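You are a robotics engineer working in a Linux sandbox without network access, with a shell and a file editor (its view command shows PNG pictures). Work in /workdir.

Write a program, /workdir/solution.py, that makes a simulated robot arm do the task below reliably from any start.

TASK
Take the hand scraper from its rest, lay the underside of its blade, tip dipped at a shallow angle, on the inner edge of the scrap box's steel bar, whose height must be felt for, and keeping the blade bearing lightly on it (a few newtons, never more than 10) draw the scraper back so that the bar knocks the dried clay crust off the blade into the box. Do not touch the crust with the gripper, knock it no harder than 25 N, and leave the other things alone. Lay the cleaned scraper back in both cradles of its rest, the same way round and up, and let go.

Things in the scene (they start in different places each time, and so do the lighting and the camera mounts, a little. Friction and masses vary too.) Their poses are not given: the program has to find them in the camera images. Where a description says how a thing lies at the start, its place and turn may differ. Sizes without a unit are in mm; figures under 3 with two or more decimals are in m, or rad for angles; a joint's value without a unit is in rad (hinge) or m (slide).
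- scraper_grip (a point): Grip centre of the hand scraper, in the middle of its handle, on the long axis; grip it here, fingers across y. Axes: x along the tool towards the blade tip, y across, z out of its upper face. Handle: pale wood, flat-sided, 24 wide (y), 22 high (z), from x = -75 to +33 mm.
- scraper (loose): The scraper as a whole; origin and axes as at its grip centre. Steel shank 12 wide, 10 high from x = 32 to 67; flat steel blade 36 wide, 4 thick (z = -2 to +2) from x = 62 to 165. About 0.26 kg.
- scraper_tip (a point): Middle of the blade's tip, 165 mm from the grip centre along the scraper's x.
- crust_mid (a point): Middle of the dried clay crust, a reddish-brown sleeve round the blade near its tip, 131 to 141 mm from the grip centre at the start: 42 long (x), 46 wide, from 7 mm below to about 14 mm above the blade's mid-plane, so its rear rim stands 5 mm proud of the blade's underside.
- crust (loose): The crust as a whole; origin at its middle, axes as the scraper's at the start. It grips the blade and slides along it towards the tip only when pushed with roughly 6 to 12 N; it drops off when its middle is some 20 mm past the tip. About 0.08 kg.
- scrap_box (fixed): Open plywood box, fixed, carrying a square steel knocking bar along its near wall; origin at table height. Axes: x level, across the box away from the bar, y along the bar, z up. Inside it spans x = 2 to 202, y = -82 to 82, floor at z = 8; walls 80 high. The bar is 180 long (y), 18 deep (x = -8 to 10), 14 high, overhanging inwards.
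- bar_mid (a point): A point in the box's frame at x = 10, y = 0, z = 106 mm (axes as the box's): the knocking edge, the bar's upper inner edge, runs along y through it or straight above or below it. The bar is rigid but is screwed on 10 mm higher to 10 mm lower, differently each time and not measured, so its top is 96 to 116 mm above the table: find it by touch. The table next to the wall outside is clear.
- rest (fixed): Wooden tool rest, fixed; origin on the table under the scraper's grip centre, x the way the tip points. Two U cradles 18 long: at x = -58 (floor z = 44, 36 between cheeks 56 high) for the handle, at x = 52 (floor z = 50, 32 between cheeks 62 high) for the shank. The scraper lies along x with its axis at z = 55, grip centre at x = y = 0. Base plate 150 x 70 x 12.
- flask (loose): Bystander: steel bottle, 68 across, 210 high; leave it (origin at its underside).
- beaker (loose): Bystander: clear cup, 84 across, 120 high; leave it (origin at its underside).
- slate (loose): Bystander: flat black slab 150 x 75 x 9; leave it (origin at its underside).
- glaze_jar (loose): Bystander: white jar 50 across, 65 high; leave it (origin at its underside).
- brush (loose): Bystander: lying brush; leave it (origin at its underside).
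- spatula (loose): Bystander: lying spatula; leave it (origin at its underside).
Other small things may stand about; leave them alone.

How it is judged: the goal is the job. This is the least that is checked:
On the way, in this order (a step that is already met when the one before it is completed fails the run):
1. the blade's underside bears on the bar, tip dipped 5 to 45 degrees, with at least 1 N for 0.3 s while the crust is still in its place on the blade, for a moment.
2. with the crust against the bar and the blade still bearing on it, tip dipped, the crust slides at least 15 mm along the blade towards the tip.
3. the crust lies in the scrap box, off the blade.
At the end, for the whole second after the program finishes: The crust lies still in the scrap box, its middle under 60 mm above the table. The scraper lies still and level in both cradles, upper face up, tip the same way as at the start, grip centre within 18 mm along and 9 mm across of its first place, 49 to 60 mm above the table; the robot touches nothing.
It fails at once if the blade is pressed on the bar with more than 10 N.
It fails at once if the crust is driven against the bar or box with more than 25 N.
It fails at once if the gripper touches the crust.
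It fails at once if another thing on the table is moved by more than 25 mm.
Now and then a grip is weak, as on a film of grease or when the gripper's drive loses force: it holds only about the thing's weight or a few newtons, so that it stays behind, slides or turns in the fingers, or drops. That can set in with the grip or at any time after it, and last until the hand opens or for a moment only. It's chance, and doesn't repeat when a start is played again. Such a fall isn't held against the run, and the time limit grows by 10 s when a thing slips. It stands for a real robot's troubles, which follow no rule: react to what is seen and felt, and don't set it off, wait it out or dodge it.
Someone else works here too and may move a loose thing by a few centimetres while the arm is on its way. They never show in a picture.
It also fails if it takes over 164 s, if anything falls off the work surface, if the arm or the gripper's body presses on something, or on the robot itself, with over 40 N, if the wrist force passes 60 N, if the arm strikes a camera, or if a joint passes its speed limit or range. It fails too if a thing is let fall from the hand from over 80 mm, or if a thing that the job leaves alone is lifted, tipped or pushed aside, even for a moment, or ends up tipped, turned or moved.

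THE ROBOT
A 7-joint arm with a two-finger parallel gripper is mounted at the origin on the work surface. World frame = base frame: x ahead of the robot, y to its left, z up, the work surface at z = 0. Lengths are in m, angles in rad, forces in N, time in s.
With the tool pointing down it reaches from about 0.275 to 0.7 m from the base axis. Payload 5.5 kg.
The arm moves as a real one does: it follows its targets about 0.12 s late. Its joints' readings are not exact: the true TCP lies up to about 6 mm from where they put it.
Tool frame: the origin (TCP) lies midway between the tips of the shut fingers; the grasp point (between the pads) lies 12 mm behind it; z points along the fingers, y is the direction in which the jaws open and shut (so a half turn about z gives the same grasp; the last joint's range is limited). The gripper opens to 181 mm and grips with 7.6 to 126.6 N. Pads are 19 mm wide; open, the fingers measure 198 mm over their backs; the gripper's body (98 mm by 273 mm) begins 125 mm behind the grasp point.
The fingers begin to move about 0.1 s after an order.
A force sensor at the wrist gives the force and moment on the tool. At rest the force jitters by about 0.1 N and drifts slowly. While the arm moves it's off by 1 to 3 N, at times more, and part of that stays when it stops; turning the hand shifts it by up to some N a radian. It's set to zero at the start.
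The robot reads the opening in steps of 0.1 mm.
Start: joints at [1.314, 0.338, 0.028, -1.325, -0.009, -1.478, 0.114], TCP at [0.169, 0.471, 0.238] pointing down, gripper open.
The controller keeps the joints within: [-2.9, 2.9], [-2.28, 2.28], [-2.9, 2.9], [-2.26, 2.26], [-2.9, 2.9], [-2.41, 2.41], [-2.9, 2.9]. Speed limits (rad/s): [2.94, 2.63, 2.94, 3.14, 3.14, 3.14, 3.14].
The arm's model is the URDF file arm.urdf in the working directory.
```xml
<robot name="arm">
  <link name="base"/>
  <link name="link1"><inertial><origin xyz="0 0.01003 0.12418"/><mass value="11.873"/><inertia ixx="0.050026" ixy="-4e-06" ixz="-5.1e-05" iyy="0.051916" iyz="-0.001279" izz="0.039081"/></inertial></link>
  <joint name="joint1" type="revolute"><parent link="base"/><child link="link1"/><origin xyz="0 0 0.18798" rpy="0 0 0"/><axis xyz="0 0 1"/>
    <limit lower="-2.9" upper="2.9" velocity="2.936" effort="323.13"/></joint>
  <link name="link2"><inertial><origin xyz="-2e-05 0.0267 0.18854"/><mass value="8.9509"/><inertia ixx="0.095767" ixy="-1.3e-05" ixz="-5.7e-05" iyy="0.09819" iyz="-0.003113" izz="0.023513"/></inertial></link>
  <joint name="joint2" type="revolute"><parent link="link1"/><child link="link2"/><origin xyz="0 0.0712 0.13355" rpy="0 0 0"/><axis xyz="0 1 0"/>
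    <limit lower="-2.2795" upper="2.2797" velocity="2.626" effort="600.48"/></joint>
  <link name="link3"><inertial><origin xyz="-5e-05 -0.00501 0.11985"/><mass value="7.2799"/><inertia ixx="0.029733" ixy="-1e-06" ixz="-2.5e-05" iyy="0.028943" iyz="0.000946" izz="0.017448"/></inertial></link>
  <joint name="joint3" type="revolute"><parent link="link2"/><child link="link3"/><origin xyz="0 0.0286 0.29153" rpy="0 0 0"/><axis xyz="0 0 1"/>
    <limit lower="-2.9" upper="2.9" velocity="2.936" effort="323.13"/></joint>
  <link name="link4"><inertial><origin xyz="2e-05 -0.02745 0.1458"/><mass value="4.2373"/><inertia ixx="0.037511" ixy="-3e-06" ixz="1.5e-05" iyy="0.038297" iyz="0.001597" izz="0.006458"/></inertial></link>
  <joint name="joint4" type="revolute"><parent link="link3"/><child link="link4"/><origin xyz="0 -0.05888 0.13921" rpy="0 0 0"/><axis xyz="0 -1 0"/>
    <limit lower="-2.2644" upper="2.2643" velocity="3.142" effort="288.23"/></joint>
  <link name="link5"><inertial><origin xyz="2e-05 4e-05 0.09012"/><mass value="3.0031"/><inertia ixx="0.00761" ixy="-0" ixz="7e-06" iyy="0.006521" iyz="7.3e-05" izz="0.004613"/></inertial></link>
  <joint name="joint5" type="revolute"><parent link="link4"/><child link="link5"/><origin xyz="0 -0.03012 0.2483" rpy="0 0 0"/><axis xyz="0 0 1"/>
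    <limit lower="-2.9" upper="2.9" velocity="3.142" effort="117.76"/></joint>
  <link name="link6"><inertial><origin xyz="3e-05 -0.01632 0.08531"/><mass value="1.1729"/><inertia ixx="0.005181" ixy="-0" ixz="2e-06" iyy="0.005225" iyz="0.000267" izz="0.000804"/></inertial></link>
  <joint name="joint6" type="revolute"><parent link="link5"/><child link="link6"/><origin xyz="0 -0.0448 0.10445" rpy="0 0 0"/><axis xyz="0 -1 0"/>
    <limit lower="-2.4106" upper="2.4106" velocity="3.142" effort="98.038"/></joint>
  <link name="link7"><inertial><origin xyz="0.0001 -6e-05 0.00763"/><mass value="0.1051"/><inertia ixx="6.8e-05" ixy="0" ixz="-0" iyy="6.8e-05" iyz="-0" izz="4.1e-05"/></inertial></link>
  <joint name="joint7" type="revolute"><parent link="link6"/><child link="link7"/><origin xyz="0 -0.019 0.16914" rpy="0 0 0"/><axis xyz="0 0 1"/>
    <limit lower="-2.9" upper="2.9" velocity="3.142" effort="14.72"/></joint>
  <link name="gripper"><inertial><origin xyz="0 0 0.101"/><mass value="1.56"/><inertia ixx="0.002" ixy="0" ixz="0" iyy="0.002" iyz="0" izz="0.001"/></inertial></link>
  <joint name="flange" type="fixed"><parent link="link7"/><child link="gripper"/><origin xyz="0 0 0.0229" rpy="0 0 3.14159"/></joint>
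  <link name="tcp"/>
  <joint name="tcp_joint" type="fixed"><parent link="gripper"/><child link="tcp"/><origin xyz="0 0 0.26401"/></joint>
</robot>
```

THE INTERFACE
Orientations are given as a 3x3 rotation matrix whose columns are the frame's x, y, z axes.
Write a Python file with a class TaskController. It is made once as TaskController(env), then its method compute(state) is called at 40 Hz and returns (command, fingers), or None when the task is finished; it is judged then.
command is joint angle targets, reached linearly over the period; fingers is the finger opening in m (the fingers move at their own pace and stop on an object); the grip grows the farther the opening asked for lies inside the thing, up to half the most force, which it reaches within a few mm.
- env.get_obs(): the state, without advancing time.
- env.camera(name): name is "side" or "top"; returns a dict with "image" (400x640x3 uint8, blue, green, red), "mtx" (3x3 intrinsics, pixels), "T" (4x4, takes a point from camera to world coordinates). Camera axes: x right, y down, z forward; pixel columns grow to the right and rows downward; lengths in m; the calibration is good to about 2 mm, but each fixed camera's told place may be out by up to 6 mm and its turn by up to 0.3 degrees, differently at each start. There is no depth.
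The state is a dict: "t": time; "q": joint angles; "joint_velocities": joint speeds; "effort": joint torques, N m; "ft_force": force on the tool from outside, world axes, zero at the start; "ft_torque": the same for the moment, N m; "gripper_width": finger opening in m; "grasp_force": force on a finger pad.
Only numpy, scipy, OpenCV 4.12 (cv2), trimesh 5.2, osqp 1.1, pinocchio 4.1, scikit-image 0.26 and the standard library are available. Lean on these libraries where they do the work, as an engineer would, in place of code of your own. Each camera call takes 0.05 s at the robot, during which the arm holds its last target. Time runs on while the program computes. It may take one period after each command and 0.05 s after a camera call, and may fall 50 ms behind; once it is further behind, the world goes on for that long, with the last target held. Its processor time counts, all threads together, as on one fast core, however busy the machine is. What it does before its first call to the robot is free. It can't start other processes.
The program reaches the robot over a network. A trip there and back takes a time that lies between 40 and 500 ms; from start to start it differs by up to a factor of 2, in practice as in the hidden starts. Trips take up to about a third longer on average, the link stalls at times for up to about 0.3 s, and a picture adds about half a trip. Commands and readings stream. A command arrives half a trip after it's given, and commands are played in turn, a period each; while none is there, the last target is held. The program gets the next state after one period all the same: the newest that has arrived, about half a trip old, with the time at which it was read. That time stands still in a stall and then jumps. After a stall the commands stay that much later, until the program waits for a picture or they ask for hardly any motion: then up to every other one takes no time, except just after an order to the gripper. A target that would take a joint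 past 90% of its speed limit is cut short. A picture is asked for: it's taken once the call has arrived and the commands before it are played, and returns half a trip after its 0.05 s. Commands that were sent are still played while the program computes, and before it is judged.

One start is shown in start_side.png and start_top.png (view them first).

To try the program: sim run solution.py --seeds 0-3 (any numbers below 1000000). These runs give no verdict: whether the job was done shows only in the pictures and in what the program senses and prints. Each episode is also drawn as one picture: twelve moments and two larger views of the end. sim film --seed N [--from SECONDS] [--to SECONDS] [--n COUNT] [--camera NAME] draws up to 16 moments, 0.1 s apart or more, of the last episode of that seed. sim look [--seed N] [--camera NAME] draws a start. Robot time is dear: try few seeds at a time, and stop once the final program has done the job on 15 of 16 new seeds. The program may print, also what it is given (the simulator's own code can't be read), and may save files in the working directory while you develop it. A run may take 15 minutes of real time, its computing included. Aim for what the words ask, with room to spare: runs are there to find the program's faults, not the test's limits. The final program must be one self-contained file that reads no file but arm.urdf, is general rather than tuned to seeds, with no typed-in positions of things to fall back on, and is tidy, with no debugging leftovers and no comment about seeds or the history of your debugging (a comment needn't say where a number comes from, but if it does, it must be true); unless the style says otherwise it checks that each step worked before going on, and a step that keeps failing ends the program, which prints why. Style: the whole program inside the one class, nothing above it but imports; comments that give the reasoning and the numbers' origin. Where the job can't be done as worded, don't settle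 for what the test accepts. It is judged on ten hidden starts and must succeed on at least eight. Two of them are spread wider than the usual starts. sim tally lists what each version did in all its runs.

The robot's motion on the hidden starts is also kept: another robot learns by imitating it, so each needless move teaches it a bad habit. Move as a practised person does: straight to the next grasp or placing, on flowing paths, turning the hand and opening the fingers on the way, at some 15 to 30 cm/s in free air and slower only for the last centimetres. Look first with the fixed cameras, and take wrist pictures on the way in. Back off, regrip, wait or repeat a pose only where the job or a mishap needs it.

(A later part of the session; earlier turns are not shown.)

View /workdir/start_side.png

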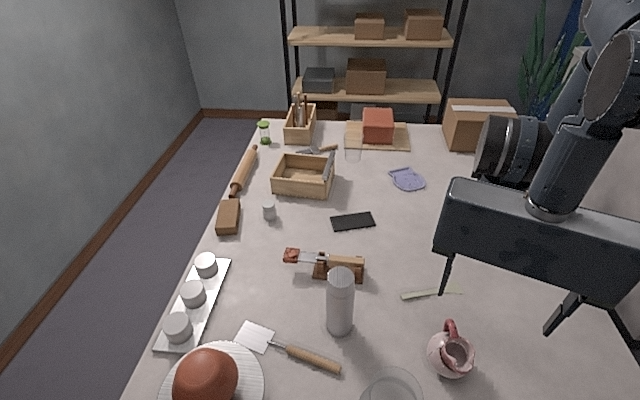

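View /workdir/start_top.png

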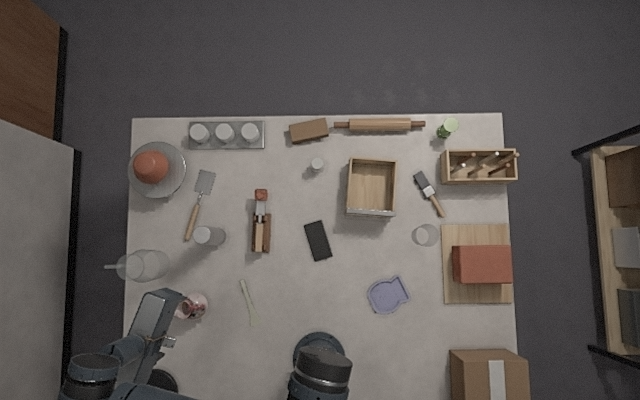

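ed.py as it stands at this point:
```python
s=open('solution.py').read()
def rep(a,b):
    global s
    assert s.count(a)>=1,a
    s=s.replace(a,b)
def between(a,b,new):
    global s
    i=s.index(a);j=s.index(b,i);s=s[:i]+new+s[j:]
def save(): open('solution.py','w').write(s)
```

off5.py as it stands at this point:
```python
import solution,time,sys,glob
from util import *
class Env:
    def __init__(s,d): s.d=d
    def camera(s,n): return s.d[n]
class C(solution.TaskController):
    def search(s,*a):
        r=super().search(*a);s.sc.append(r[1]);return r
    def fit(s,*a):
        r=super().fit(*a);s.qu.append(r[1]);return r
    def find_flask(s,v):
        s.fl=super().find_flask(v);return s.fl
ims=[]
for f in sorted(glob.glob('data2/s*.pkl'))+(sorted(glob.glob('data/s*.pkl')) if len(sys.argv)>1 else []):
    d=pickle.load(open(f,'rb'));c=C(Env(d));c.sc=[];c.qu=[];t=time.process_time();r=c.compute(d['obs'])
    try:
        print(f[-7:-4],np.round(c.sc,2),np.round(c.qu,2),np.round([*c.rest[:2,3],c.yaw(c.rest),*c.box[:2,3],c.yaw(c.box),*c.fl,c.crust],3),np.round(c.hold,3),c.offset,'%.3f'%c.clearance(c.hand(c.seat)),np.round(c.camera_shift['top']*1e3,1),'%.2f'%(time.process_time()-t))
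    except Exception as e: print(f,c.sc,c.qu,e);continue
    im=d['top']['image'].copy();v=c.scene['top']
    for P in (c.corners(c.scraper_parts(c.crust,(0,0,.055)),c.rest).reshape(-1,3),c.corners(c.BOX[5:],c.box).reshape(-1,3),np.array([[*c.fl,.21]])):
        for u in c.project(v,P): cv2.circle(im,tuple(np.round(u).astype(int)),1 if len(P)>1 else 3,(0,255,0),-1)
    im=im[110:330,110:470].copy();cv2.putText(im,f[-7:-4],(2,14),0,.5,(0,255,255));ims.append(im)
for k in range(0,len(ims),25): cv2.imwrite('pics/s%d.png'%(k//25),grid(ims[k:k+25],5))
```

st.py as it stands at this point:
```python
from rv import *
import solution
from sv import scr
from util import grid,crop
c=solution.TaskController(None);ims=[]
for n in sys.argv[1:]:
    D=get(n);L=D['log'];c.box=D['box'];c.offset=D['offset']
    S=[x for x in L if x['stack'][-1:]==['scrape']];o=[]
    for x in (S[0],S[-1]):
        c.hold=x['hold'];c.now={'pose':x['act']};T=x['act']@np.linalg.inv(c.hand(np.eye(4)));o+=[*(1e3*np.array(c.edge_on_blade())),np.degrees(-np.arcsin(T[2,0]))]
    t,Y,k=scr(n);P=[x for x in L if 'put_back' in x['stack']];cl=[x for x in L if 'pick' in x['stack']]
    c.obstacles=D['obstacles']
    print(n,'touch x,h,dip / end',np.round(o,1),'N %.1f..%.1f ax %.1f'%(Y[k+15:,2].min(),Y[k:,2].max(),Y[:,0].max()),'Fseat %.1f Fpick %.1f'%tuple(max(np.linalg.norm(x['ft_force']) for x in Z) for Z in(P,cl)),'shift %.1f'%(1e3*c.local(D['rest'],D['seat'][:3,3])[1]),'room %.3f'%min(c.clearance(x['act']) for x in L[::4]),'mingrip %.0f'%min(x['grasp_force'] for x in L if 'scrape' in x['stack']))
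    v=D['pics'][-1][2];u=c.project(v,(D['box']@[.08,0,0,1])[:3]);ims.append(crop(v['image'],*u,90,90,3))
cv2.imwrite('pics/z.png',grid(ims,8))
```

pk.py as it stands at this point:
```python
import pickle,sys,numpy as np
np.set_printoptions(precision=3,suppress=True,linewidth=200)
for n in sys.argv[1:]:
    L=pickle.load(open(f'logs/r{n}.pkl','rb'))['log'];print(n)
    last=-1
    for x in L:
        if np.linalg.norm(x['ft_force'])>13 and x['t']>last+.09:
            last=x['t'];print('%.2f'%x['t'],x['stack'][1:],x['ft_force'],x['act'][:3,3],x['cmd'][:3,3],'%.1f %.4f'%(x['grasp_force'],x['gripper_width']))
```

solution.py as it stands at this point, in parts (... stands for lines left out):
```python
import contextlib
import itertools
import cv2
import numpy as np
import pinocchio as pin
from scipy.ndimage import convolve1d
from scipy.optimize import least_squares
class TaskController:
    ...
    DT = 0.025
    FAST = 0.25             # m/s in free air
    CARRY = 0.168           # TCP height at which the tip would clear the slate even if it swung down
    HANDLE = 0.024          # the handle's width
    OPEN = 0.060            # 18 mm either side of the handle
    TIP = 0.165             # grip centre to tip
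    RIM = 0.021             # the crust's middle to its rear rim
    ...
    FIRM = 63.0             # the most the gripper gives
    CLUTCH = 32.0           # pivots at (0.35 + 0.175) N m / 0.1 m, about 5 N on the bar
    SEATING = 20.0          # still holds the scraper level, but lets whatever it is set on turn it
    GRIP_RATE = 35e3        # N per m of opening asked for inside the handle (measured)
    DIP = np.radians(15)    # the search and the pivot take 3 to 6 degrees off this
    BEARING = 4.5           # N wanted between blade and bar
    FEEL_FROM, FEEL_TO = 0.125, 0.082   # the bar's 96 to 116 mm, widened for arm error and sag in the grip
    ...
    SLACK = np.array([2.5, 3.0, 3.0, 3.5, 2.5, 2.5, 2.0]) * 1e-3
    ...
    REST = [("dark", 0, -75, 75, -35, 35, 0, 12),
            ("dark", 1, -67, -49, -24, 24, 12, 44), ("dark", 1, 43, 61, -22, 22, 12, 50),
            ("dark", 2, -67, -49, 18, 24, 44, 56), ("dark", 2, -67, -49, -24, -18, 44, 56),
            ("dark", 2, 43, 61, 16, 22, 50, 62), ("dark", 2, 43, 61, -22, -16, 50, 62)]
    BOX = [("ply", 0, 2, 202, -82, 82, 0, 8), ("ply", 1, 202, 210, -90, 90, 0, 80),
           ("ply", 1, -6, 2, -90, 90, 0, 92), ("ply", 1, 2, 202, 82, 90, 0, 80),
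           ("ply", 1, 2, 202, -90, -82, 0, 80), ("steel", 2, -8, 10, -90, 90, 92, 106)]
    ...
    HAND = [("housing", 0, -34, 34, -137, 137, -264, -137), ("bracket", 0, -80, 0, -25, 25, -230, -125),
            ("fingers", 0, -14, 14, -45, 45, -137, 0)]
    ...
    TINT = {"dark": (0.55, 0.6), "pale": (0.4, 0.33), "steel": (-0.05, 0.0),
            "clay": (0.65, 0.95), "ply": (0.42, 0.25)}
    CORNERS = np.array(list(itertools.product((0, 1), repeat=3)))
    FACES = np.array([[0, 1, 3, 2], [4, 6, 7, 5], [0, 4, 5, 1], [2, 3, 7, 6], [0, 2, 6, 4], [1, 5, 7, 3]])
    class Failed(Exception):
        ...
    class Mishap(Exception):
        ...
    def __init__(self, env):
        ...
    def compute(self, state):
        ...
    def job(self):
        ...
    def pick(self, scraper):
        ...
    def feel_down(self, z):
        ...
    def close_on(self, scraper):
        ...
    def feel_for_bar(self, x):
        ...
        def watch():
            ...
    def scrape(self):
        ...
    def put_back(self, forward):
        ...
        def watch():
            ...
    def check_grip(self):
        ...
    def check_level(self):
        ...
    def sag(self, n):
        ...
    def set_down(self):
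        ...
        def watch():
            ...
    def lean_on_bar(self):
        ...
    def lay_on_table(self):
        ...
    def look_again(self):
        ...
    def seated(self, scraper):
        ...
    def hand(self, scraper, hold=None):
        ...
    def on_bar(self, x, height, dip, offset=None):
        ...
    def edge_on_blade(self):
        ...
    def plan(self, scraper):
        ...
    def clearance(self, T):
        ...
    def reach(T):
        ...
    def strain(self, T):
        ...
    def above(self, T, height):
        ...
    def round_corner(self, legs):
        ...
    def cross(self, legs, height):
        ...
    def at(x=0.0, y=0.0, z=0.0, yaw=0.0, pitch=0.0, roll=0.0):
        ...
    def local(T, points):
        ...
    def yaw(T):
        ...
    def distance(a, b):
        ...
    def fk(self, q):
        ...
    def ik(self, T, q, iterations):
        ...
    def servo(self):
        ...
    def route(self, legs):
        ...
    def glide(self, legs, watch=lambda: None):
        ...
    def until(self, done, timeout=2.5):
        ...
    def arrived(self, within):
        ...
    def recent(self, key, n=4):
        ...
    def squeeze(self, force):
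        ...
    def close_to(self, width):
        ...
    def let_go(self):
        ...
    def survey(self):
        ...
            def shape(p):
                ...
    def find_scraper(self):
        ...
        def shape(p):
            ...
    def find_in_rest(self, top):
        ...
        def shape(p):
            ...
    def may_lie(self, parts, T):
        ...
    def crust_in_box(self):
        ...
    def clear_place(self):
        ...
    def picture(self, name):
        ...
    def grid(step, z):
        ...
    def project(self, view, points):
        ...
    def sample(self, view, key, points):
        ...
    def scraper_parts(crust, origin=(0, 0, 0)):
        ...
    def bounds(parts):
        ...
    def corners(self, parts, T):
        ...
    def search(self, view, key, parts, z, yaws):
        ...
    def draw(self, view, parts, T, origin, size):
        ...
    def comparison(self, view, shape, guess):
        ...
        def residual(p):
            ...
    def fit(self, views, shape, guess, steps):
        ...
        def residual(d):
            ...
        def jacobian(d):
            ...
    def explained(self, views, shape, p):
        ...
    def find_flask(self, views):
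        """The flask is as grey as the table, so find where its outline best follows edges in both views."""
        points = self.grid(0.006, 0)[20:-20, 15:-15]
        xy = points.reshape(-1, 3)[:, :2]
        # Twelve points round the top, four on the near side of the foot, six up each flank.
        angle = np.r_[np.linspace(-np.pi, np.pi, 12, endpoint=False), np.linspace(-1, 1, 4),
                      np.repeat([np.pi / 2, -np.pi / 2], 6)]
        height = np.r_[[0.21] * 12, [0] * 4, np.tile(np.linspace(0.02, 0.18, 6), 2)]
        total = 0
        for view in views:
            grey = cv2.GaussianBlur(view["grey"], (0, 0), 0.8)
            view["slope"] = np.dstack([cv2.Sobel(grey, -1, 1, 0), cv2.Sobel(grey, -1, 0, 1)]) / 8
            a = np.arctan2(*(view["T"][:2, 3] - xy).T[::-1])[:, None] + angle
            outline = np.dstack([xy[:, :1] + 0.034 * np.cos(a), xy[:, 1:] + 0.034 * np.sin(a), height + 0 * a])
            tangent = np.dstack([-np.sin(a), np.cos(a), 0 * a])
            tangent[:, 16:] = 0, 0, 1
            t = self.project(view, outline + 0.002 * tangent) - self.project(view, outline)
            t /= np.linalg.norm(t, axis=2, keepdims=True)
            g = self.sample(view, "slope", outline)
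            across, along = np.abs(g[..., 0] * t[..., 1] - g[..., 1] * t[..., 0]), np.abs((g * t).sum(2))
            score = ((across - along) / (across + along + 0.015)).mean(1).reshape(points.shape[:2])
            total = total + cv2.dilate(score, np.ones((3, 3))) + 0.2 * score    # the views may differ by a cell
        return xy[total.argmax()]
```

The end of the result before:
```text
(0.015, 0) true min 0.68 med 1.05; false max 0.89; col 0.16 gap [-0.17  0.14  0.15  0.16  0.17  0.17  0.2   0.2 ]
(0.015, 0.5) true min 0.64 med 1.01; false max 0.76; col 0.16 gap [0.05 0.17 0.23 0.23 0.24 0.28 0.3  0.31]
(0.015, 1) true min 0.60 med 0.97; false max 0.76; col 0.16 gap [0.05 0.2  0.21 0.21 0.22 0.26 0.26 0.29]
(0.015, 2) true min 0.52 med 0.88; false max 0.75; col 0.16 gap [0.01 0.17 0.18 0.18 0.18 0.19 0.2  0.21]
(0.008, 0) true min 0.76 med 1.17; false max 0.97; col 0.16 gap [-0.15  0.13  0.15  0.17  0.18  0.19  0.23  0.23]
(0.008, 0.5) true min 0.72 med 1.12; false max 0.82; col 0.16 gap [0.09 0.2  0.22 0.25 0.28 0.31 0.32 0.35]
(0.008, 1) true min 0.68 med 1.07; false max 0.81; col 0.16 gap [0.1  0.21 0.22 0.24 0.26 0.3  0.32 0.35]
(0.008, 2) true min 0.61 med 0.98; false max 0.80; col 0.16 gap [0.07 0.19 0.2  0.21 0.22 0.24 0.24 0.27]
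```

```bash
cd /workdir && cat > e7.py <<'EOF'
from ed import *
rep('''        """The flask is as grey as the table, so find where its outline best follows edges in both views."""''',
'''        """The flask is as grey as the table: find where, in both views, its outline best follows edges
        with no colour between them."""''')
rep('''        total = 0
''','''        axis = points.reshape(-1, 1, 3) + np.linspace((0, 0, 0.03), (0, 0, 0.2), 5)
        total = 0
''')
rep("along + 0.015)","along + 0.008)")
rep('''    # the views may differ by a cell
''','''    # the views may differ by a cell
            colour = np.linalg.norm(self.sample(view, "tint", axis)[..., :2], axis=2).mean(1)
            total -= 0.75 * colour.reshape(total.shape)
''')
save()
EOF
python e7.py; python off5.py all > o2.txt; python - <<'EOF'
import re,numpy as np
for a,b in zip(open('/workdir/o1.txt'),open('/workdir/o2.txt')):
    f=lambda l:np.array(re.findall(r'\[([^\]]*)\]',l)[2].split(),float)
    d=np.abs(f(a)-f(b))
    if d.max()>.007: print(a[:3],f(a)[6:8],f(b)[6:8])
EOF
sim run dev.py --seeds 210,214,307,339,345 | tee out.txt | grep -v drawn; N=$(grep -o 'LOG [0-9]*' out.txt | cut -c5-); python st.py $N; python pk.py $N
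```

```text
312 [ 0.458 -0.568] [0.458 0.356]
seed 210: ran (28.67 s, 0.71 s of it while the program computed)
  peaks (forces smoothed over 0.04 s; joint_speed as a share of its limit): {'wrist_N': 23.73, 'joint_speed': 0.2}
  printed:
    hold [0.    0.    0.021] offset 0 clear 0.060 | Crust off. The blade bore with 2.1 to 4.8 N at a dip of 11 degrees, and the crust resisted with up to 8.6 N.
    felt True | Done.
    LOG 22098393591
seed 214: ran (34.71 s, 0.8 s of it while the program computed)
  peaks (forces smoothed over 0.04 s; joint_speed as a share of its limit): {'wrist_N': 10.7, 'joint_speed': 0.25}
  printed:
    hold [ 0.    -0.052  0.021] offset 0 clear 0.294 | Crust off. The blade bore with 1.7 to 5.4 N at a dip of 10 degrees, and the crust resisted with up to 7.5 N.
    felt True | Done.
    LOG 22101240110
seed 307: ran (39.37 s, 1.22 s of it while the program computed)
  peaks (forces smoothed over 0.04 s; joint_speed as a share of its limit): {'wrist_N': 11.3, 'joint_speed': 0.22}
  printed:
    hold [0.017 0.209 0.021] offset 0.045 clear 0.237 | Crust off. The blade bore with 1.7 to 6.1 N at a dip of 9 degrees, and the crust resisted with up to 8.2 N.
    felt True | Done.
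    LOG 22107384953
seed 339: ran (34.71 s, 0.97 s of it while the program computed)
  peaks (forces smoothed over 0.04 s; joint_speed as a share of its limit): {'wrist_N': 9.74, 'joint_speed': 0.4}
  printed:
    hold [0.017 0.419 0.021] offset 0.045 clear 0.008 | Crust off. The blade bore with 1.9 to 5.1 N at a dip of 9 degrees, and the crust resisted with up to 6.9 N.
    felt True | Done.
    LOG 22104218334
seed 345: ran (32.57 s, 0.75 s of it while the program computed)
  peaks (forces smoothed over 0.04 s; joint_speed as a share of its limit): {'wrist_N': 11.62, 'joint_speed': 0.28}
  printed:
    hold [-0.024 -0.367  0.021] offset -0.045 clear 0.011 | Crust off. The blade bore with 1.6 to 6.0 N at a dip of 11 degrees, and the crust resisted with up to 8.4 N.
    felt True | Done.
    LOG 22133011044
5 run
22098393591 touch x,h,dip / end [ 99.3 116.   12.9 162.9 114.3  11.1] N 3.2..5.1 ax 11.7 Fseat 5.2 Fpick 26.5 shift 13.7 room 0.059 mingrip 28
22101240110 touch x,h,dip / end [ 98.3 112.7  11.9 167.1 109.9  10.2] N 3.4..5.5 ax 10.4 Fseat 6.3 Fpick 6.0 shift 3.9 room 0.031 mingrip 37
22107384953 touch x,h,dip / end [100.   97.7  10.3 168.3  94.9   8.6] N 3.6..6.1 ax 11.3 Fseat 5.9 Fpick 4.3 shift -4.3 room -0.014 mingrip 37
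22104218334 touch x,h,dip / end [ 98.  105.7  11.2 161.6 102.9   9.1] N 3.5..5.1 ax 9.8 Fseat 5.4 Fpick 4.5 shift -3.7 room 0.007 mingrip 33
22133011044 touch x,h,dip / end [ 92.2 116.7  12.7 162.8 115.4  10.8] N 3.0..6.0 ax 11.2 Fseat 4.9 Fpick 7.4 shift 0.0 room -0.000 mingrip 34
22098393591
6.49 ['pick', 'close_on', 'until'] [-1.485 18.964 -0.658] [0.507 0.097 0.034] [0.506 0.096 0.034] 9.9 0.0323
6.60 ['pick', 'close_on', 'until'] [-0.455 20.064 -1.528] [0.507 0.098 0.034] [0.506 0.096 0.034] 10.5 0.0305
6.71 ['pick', 'close_on', 'glide'] [-0.27  19.958 -1.423] [0.507 0.098 0.034] [0.506 0.096 0.034] 10.5 0.0302
6.80 ['pick', 'close_on', 'glide'] [-0.409 20.121 -1.466] [0.507 0.098 0.034] [0.506 0.097 0.034] 10.7 0.0302
6.91 ['pick', 'close_on', 'glide'] [-0.424 20.208 -1.298] [0.507 0.098 0.034] [0.506 0.1   0.034] 10.7 0.0302
7.01 ['pick', 'close_on', 'glide'] [-0.42  20.138 -1.393] [0.507 0.098 0.034] [0.506 0.103 0.034] 10.7 0.0302
7.11 ['pick', 'close_on', 'glide'] [-0.413 20.156 -1.37 ] [0.507 0.098 0.034] [0.506 0.107 0.034] 10.7 0.0302
7.21 ['pick', 'close_on', 'glide'] [ 1.002 14.865 -1.53 ] [0.507 0.098 0.034] [0.506 0.109 0.034] 8.2 0.0302
22101240110
21.68 ['scrape'] [12.487  3.993 -1.154] [0.318 0.275 0.113] [0.307 0.273 0.115] 47.3 0.0236
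21.78 ['scrape'] [12.625  4.275 -0.984] [0.318 0.275 0.113] [0.306 0.273 0.115] 48.0 0.0236
21.88 ['scrape'] [12.526  4.645 -1.022] [0.317 0.275 0.114] [0.306 0.273 0.115] 48.7 0.0236
21.98 ['scrape'] [12.536  4.837 -1.283] [0.316 0.275 0.114] [0.305 0.272 0.115] 49.3 0.0236
22.07 ['scrape'] [12.286  4.653 -1.418] [0.314 0.274 0.114] [0.303 0.272 0.116] 50.0 0.0236
22.18 ['scrape'] [12.453  4.108 -1.389] [0.313 0.274 0.114] [0.302 0.272 0.116] 50.7 0.0236
22.27 ['scrape'] [12.565  4.545 -1.404] [0.312 0.274 0.114] [0.301 0.272 0.116] 51.3 0.0236
22.38 ['scrape'] [12.497  4.383 -1.373] [0.311 0.274 0.115] [0.3   0.271 0.116] 52.0 0.0236
22.47 ['scrape'] [12.575  4.536 -1.048] [0.31  0.274 0.115] [0.299 0.271 0.116] 52.6 0.0236
22.57 ['scrape'] [12.809  4.376 -1.219] [0.309 0.273 0.115] [0.298 0.271 0.116] 53.3 0.0236
22.67 ['scrape'] [12.987  4.282 -1.32 ] [0.307 0.273 0.115] [0.296 0.271 0.117] 53.9 0.0236
22.77 ['scrape'] [12.772  4.141 -1.409] [0.306 0.273 0.115] [0.295 0.27  0.117] 54.6 0.0236
22.87 ['scrape'] [12.608  4.107 -0.999] [0.305 0.273 0.116] [0.294 0.27  0.117] 55.3 0.0236
22.97 ['scrape'] [12.499  4.518 -1.001] [0.304 0.272 0.116] [0.293 0.27  0.117] 55.9 0.0236
23.07 ['scrape'] [12.814  4.41  -1.163] [0.303 0.272 0.116] [0.292 0.27  0.117] 56.6 0.0236
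23.17 ['scrape'] [12.87   4.458 -1.122] [0.302 0.272 0.116] [0.291 0.27  0.117] 57.3 0.0236
23.27 ['scrape'] [12.805  4.262 -0.98 ] [0.3   0.272 0.116] [0.289 0.269 0.118] 58.1 0.0236
23.37 ['scrape'] [12.99   4.303 -1.165] [0.299 0.271 0.116] [0.287 0.269 0.118] 58.6 0.0236
23.47 ['scrape'] [12.964  4.187 -0.891] [0.298 0.271 0.117] [0.286 0.269 0.118] 59.3 0.0236
23.59 ['scrape'] [13.22   4.154 -1.061] [0.297 0.271 0.117] [0.286 0.269 0.118] 60.1 0.0236
23.68 ['scrape'] [12.944  4.301 -0.838] [0.296 0.271 0.117] [0.285 0.268 0.118] 60.8 0.0236
23.78 ['scrape'] [12.685  4.265 -0.65 ] [0.294 0.27  0.117] [0.283 0.268 0.118] 61.5 0.0236
23.89 ['scrape'] [12.43   4.337 -0.788] [0.293 0.27  0.117] [0.282 0.268 0.119] 62.2 0.0236
24.00 ['scrape'] [12.486  4.154 -0.784] [0.292 0.27  0.117] [0.281 0.268 0.119] 62.9 0.0236
24.09 ['scrape'] [12.744  4.071 -0.954] [0.291 0.27  0.118] [0.28  0.267 0.119] 63.3 0.0235
24.18 ['scrape'] [13.009  4.125 -0.466] [0.29  0.27  0.118] [0.278 0.267 0.119] 63.3 0.0235
24.29 ['scrape'] [13.078  4.341 -0.228] [0.289 0.269 0.118] [0.278 0.267 0.119] 63.3 0.0235
24.39 ['scrape'] [13.165  4.519 -0.36 ] [0.287 0.269 0.118] [0.276 0.267 0.119] 63.3 0.0235
24.49 ['scrape'] [13.151  4.641 -0.479] [0.286 0.269 0.118] [0.275 0.266 0.12 ] 63.3 0.0235
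24.58 ['scrape'] [12.815  4.455 -0.303] [0.285 0.269 0.118] [0.274 0.266 0.12 ] 63.3 0.0235
24.68 ['scrape'] [12.743  4.167 -0.378] [0.284 0.268 0.119] [0.273 0.266 0.12 ] 63.3 0.0235
24.79 ['scrape'] [13.029  4.421 -0.305] [0.283 0.268 0.119] [0.271 0.266 0.12 ] 63.3 0.0235
24.90 ['scrape'] [13.203  4.269 -0.353] [0.282 0.268 0.119] [0.27  0.265 0.121] 63.3 0.0235
25.00 ['scrape'] [13.052  4.475 -0.349] [0.28  0.268 0.119] [0.269 0.265 0.121] 63.3 0.0235
25.11 ['scrape'] [12.883  4.494 -0.266] [0.279 0.267 0.119] [0.268 0.265 0.121] 63.3 0.0235
25.20 ['scrape'] [12.766  4.635 -0.42 ] [0.278 0.267 0.12 ] [0.267 0.265 0.121] 63.3 0.0235
25.30 ['scrape'] [12.856  4.62  -0.579] [0.277 0.267 0.12 ] [0.265 0.264 0.121] 63.3 0.0235
22107384953
22104218334
22133011044
```

```bash
cd /workdir && sim tally | tail -5; cat > cl.py <<'EOF'
import pickle,sys,numpy as np,solution
np.set_printoptions(precision=3,suppress=True,linewidth=200)
c=solution.TaskController(None)
for n in sys.argv[1:]:
    D=pickle.load(open(f'logs/r{n}.pkl','rb'));c.obstacles=D['obstacles'];print(n)
    for x in D['log'][::6]:
        if c.clearance(x['act'])<.008:
            b,p=c.bounds(c.HAND),c.local(x['act'],c.obstacles)[:,None];o=np.maximum(b[...,0]-p,p-b[...,1]);d=np.linalg.norm(np.maximum(o,0),axis=2)+np.minimum(o.max(2),0);i,j=np.unravel_index(d.argmin(),d.shape)
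            print('%.2f'%x['t'],x['stack'][1:],'%.3f'%d.min(),c.HAND[j][0],c.obstacles[i],p[i,0],x['act'][:3,3],x['ft_force'])
EOF
python cl.py 22107384953 22133011044 | awk 'NR%2==1'
```

```text
version 9, dev.py: 10 runs, on seeds 8,14-15,200,210,214,307,339,345; peak wrist force 42 N, highest fall 119 mm, largest shift of a thing to be left alone 363 mm
version 10, solution.py: 4 runs, on seeds 200-203; peak wrist force 13 N, highest fall 68 mm, largest shift of a thing to be left alone 0 mm
version 11, solution.py: 8 runs, on seeds 210-217; peak wrist force 27 N, highest fall 64 mm, largest shift of a thing to be left alone 0 mm
version 12, probe.py: 48 runs, on seeds 210,214,300-345; peak wrist force 0 N, highest fall 0 mm, largest shift of a thing to be left alone 0 mm
The program as it stands hasn't run.
22107384953
25.67 ['scrape'] 0.005 fingers [0.379 0.271 0.11 ] [-0.019  0.044 -0.011] [0.383 0.317 0.093] [ 3.472 -1.083  1.021]
25.96 ['scrape'] 0.002 fingers [0.379 0.271 0.11 ] [-0.016  0.045 -0.012] [0.38  0.317 0.093] [ 3.477 -0.284  0.7  ]
26.27 ['scrape'] -0.000 fingers [0.379 0.271 0.11 ] [-0.012  0.045 -0.013] [0.376 0.316 0.094] [ 3.413 -0.238  0.696]
26.45 ['scrape'] -0.001 fingers [0.374 0.278 0.11 ] [-0.013  0.037 -0.012] [0.374 0.315 0.094] [ 3.358 -0.245  0.506]
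26.87 ['scrape'] -0.004 fingers [0.374 0.278 0.11 ] [-0.01   0.037 -0.012] [0.371 0.315 0.095] [10.632  1.87  -1.482]
27.12 ['scrape'] -0.007 fingers [0.374 0.278 0.11 ] [-0.007  0.037 -0.013] [0.368 0.314 0.095] [10.767  1.302 -1.812]
27.35 ['scrape'] -0.008 fingers [0.374 0.278 0.11 ] [-0.004  0.037 -0.014] [0.365 0.314 0.095] [10.731  1.498 -1.668]
27.70 ['scrape'] -0.008 fingers [0.374 0.278 0.11 ] [-0.     0.037 -0.015] [0.361 0.313 0.096] [10.686  1.327 -1.511]
28.07 ['scrape'] -0.012 fingers [0.367 0.283 0.11 ] [-0.002  0.03  -0.014] [0.357 0.312 0.096] [11.087  1.462 -1.622]
28.36 ['scrape'] -0.012 fingers [0.367 0.283 0.11 ] [ 0.002  0.03  -0.015] [0.353 0.311 0.097] [10.75   1.031 -1.699]
28.59 ['scrape'] -0.012 fingers [0.359 0.287 0.11 ] [-0.002  0.025 -0.013] [0.351 0.311 0.097] [11.15   1.462 -1.223]
28.95 ['scrape'] -0.014 fingers [0.367 0.283 0.13 ] [ 0.     0.03  -0.036] [0.346 0.31  0.098] [10.913  1.025 -1.47 ]
29.23 ['scrape'] -0.011 fingers [0.35  0.288 0.11 ] [-0.003  0.022 -0.012] [0.343 0.309 0.098] [11.307  1.069 -1.255]
29.54 ['scrape'] -0.014 fingers [0.359 0.287 0.13 ] [ 0.     0.025 -0.035] [0.34  0.308 0.098] [11.001  1.539 -1.345]
29.86 ['scrape'] -0.011 fingers [0.367 0.283 0.15 ] [ 0.003  0.03  -0.057] [0.336 0.308 0.099] [10.803  1.3   -1.057]
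30.09 ['scrape'] -0.013 fingers [0.35  0.288 0.13 ] [-0.001  0.022 -0.033] [0.333 0.307 0.099] [10.773  1.304 -1.004]
30.41 ['scrape'] -0.013 fingers [0.367 0.283 0.17 ] [ 0.001  0.03  -0.077] [0.329 0.306 0.1  ] [ 9.888  1.545 -0.704]
30.64 ['put_back', 'put_back', 'glide'] -0.012 fingers [0.341 0.287 0.13 ] [-0.002  0.021 -0.032] [0.326 0.306 0.1  ] [ 2.306  0.272 -0.11 ]
31.05 ['put_back', 'put_back', 'glide'] -0.012 fingers [0.367 0.283 0.19 ] [ 0.002  0.03  -0.098] [0.32  0.304 0.101] [ 0.183 -0.367 -3.192]
31.36 ['put_back', 'put_back', 'glide'] -0.013 fingers [0.333 0.283 0.13 ] [-0.001  0.023 -0.031] [0.317 0.304 0.102] [ 0.165 -0.355 -3.437]
31.65 ['put_back', 'put_back', 'glide'] -0.012 fingers [0.367 0.283 0.21 ] [ 0.002  0.029 -0.114] [0.314 0.302 0.107] [-0.607 -0.773 -5.408]
31.97 ['put_back', 'put_back', 'glide'] -0.014 fingers [0.326 0.278 0.17 ] [ 0.     0.018 -0.014] [0.317 0.295 0.158] [-4.61   0.052 -3.731]
32.26 ['put_back', 'put_back', 'glide'] -0.013 fingers [0.359 0.221 0.21 ] [-0.001  0.016 -0.043] [0.34  0.234 0.17 ] [ 0.257 -0.713 -2.837]
22133011044
9.64 ['scrape', 'feel_for_bar', 'glide'] 0.004 housing [0.418 0.416 0.19 ] [ 0.038 -0.119 -0.137] [0.442 0.299 0.048] [-0.558  1.257 -3.027]
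9.93 ['scrape', 'feel_for_bar', 'glide'] 0.004 housing [0.418 0.416 0.19 ] [ 0.038 -0.119 -0.136] [0.442 0.299 0.05 ] [-0.636  0.832 -3.283]
10.24 ['scrape', 'feel_for_bar', 'glide'] 0.004 housing [0.418 0.416 0.19 ] [ 0.038 -0.119 -0.136] [0.442 0.299 0.05 ] [-0.693  0.916 -3.302]
10.56 ['scrape', 'feel_for_bar', 'glide'] 0.007 housing [0.418 0.416 0.21 ] [ 0.041 -0.12  -0.141] [0.44  0.297 0.064] [-0.273  0.489 -4.999]
27.95 ['put_back', 'put_back', 'until'] 0.004 housing [0.418 0.416 0.21 ] [ 0.038 -0.118 -0.15 ] [0.44  0.3   0.056] [ 0.006  1.123 -3.079]
28.21 ['put_back', 'put_back', 'until'] -0.000 housing [0.418 0.416 0.19 ] [ 0.034 -0.118 -0.139] [0.44  0.299 0.047] [-0.531  0.934 -1.9  ]
28.52 ['put_back', 'put_back', 'let_go', 'until'] 0.003 housing [0.418 0.416 0.19 ] [ 0.037 -0.119 -0.147] [0.44  0.299 0.038] [-0.344  0.806 -2.619]
28.82 ['put_back', 'put_back', 'let_go', 'until'] 0.003 housing [0.418 0.416 0.19 ] [ 0.037 -0.119 -0.148] [0.44  0.299 0.038] [-0.259  0.862 -2.197]
29.14 ['put_back', 'put_back', 'let_go', 'until'] 0.003 housing [0.418 0.416 0.19 ] [ 0.037 -0.119 -0.148] [0.44  0.299 0.038] [-0.266  0.808  0.091]
29.45 ['put_back', 'put_back', 'glide'] 0.003 housing [0.418 0.416 0.19 ] [ 0.037 -0.119 -0.148] [0.44  0.299 0.038] [-0.252  0.81   0.048]
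29.76 ['put_back', 'put_back', 'glide'] 0.003 housing [0.418 0.416 0.19 ] [ 0.037 -0.119 -0.148] [0.44  0.299 0.038] [-0.298  0.789  0.016]
30.04 ['put_back', 'put_back', 'glide'] 0.004 housing [0.418 0.416 0.19 ] [ 0.038 -0.12  -0.147] [0.439 0.297 0.038] [-0.598  1.277 -1.012]
```

```bash
cd /workdir && sim film --seed 307 --from 20 --to 36 --n 16 --camera side; cp $(grep 'seed 345 drawn' out.txt | sed 's/.*: //') pics/a.png; cat off4.py
```

View /workdir/pics/part_10_307.png

View /workdir/pics/a.png

```text
picture: /workdir/pics/part_10_307.png
import solution,sys
from util import *
rng=np.random.default_rng(1);U=rng.uniform
d=load(0);W=float(sys.argv[1]);rows=[]
def u(a,b): m,h=(a+b)/2,(b-a)/2*W;return U(m-h,m+h)
while len(rows)<160:
    c=solution.TaskController(None);sg=rng.choice([1,1,-1])
    c.rest=c.at(u(.42,.58),sg*u(.06,.33),yaw=u(-.27,.27));c.box=c.at(u(.43,.61),-sg*u(.09,.28),yaw=u(-.27,.27));f=np.array([u(.40,.49),u(.35,.445),0])
    l=c.local(c.rest,f);b=c.local(c.box,f)
    if np.hypot(max(-.075-l[0],l[0]-.165,0),l[1])<.095 or np.hypot(max(-b[0],b[0]-.21,0),max(abs(b[1])-.09,0))<.06 or abs(c.rest[1,3]-c.box[1,3])<.16: continue
    a,z=(v.ravel() for v in np.meshgrid(np.linspace(0,2*np.pi,24,endpoint=False),np.linspace(.07,.21,8)))
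    rim=c.corners(c.BOX[1:],c.box)[:,[1,7]];c.obstacles=np.r_[np.c_[f[:2]+.034*np.c_[np.cos(a),np.sin(a)],z],np.linspace(rim[:,0],rim[:,1],10).reshape(-1,3)]
    c.crust=.136;c.seat=S=c.rest@c.at(z=.055)
    c.q=d['obs']['q'].copy()
    try: c.plan(S)
    except c.Failed: print('X no room',l);continue
    c.q=d['obs']['q'].copy();c.target=c.fk(c.q);g=c.hand(S);room=[];Q=[];E=[];err=[];vel=0
    def go(legs):
        global vel
        E.append(1)
        for c.target in c.route(legs):
            q0=c.q;c.servo();T=c.fk(c.q);room.append(c.clearance(T));Q.append((len(E),*c.q,c.reach(c.target),*c.target[:3,3]));err.append(np.linalg.norm(T[:3,3]-c.target[:3,3]));vel=max(vel,np.max(abs(c.q-q0)/.025/c.model.velocityLimit))
    go(c.cross([(c.above(g,.1),.25),(c.above(g,.025),.2),(g,.07)],.16));go([(c.hand(S@c.at(.005,0,.014)),.03)])
    go(c.cross([(c.above(c.hand(c.on_bar(.098,.125,c.DIP)),.04),.25),(c.hand(c.on_bar(.098,.125,c.DIP)),.15)],c.CARRY));r1=c.reach(c.target)
    go([(c.hand(c.on_bar(.098,.094,c.DIP-.05)),.02),(c.hand(c.on_bar(.175,.092,c.DIP-.05)),.05)]);c.hold[1]+=.045
    s=c.hand(S@c.at(.004,0,.003));go(c.cross([(c.above(s,.09),.25),(c.above(s,.02),.15),(s,.03)],c.CARRY))
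    if max(err)>.003 or min(room)<.005: print('X',round(max(err),3),np.round(Q[np.argmax(err)],2),'room',round(min(room),3),np.round(Q[np.argmin(room)],2)[[0,9,10,11]],c.hold,c.rest[:2,3],c.box[:2,3],f)
    rows.append((min(room),max(err),vel,r1,c.reach(g),c.hold[0],np.degrees(c.hold[1]-.045),*l[:2],c.clearance(g)))
R=np.array(rows);print('room err vel reachbar reachgrip along lean flask_xy clear_g');print(R[np.argsort(R[:,0])[:9]].round(3));print(R[np.argsort(-R[:,1])[:3]].round(3))
```

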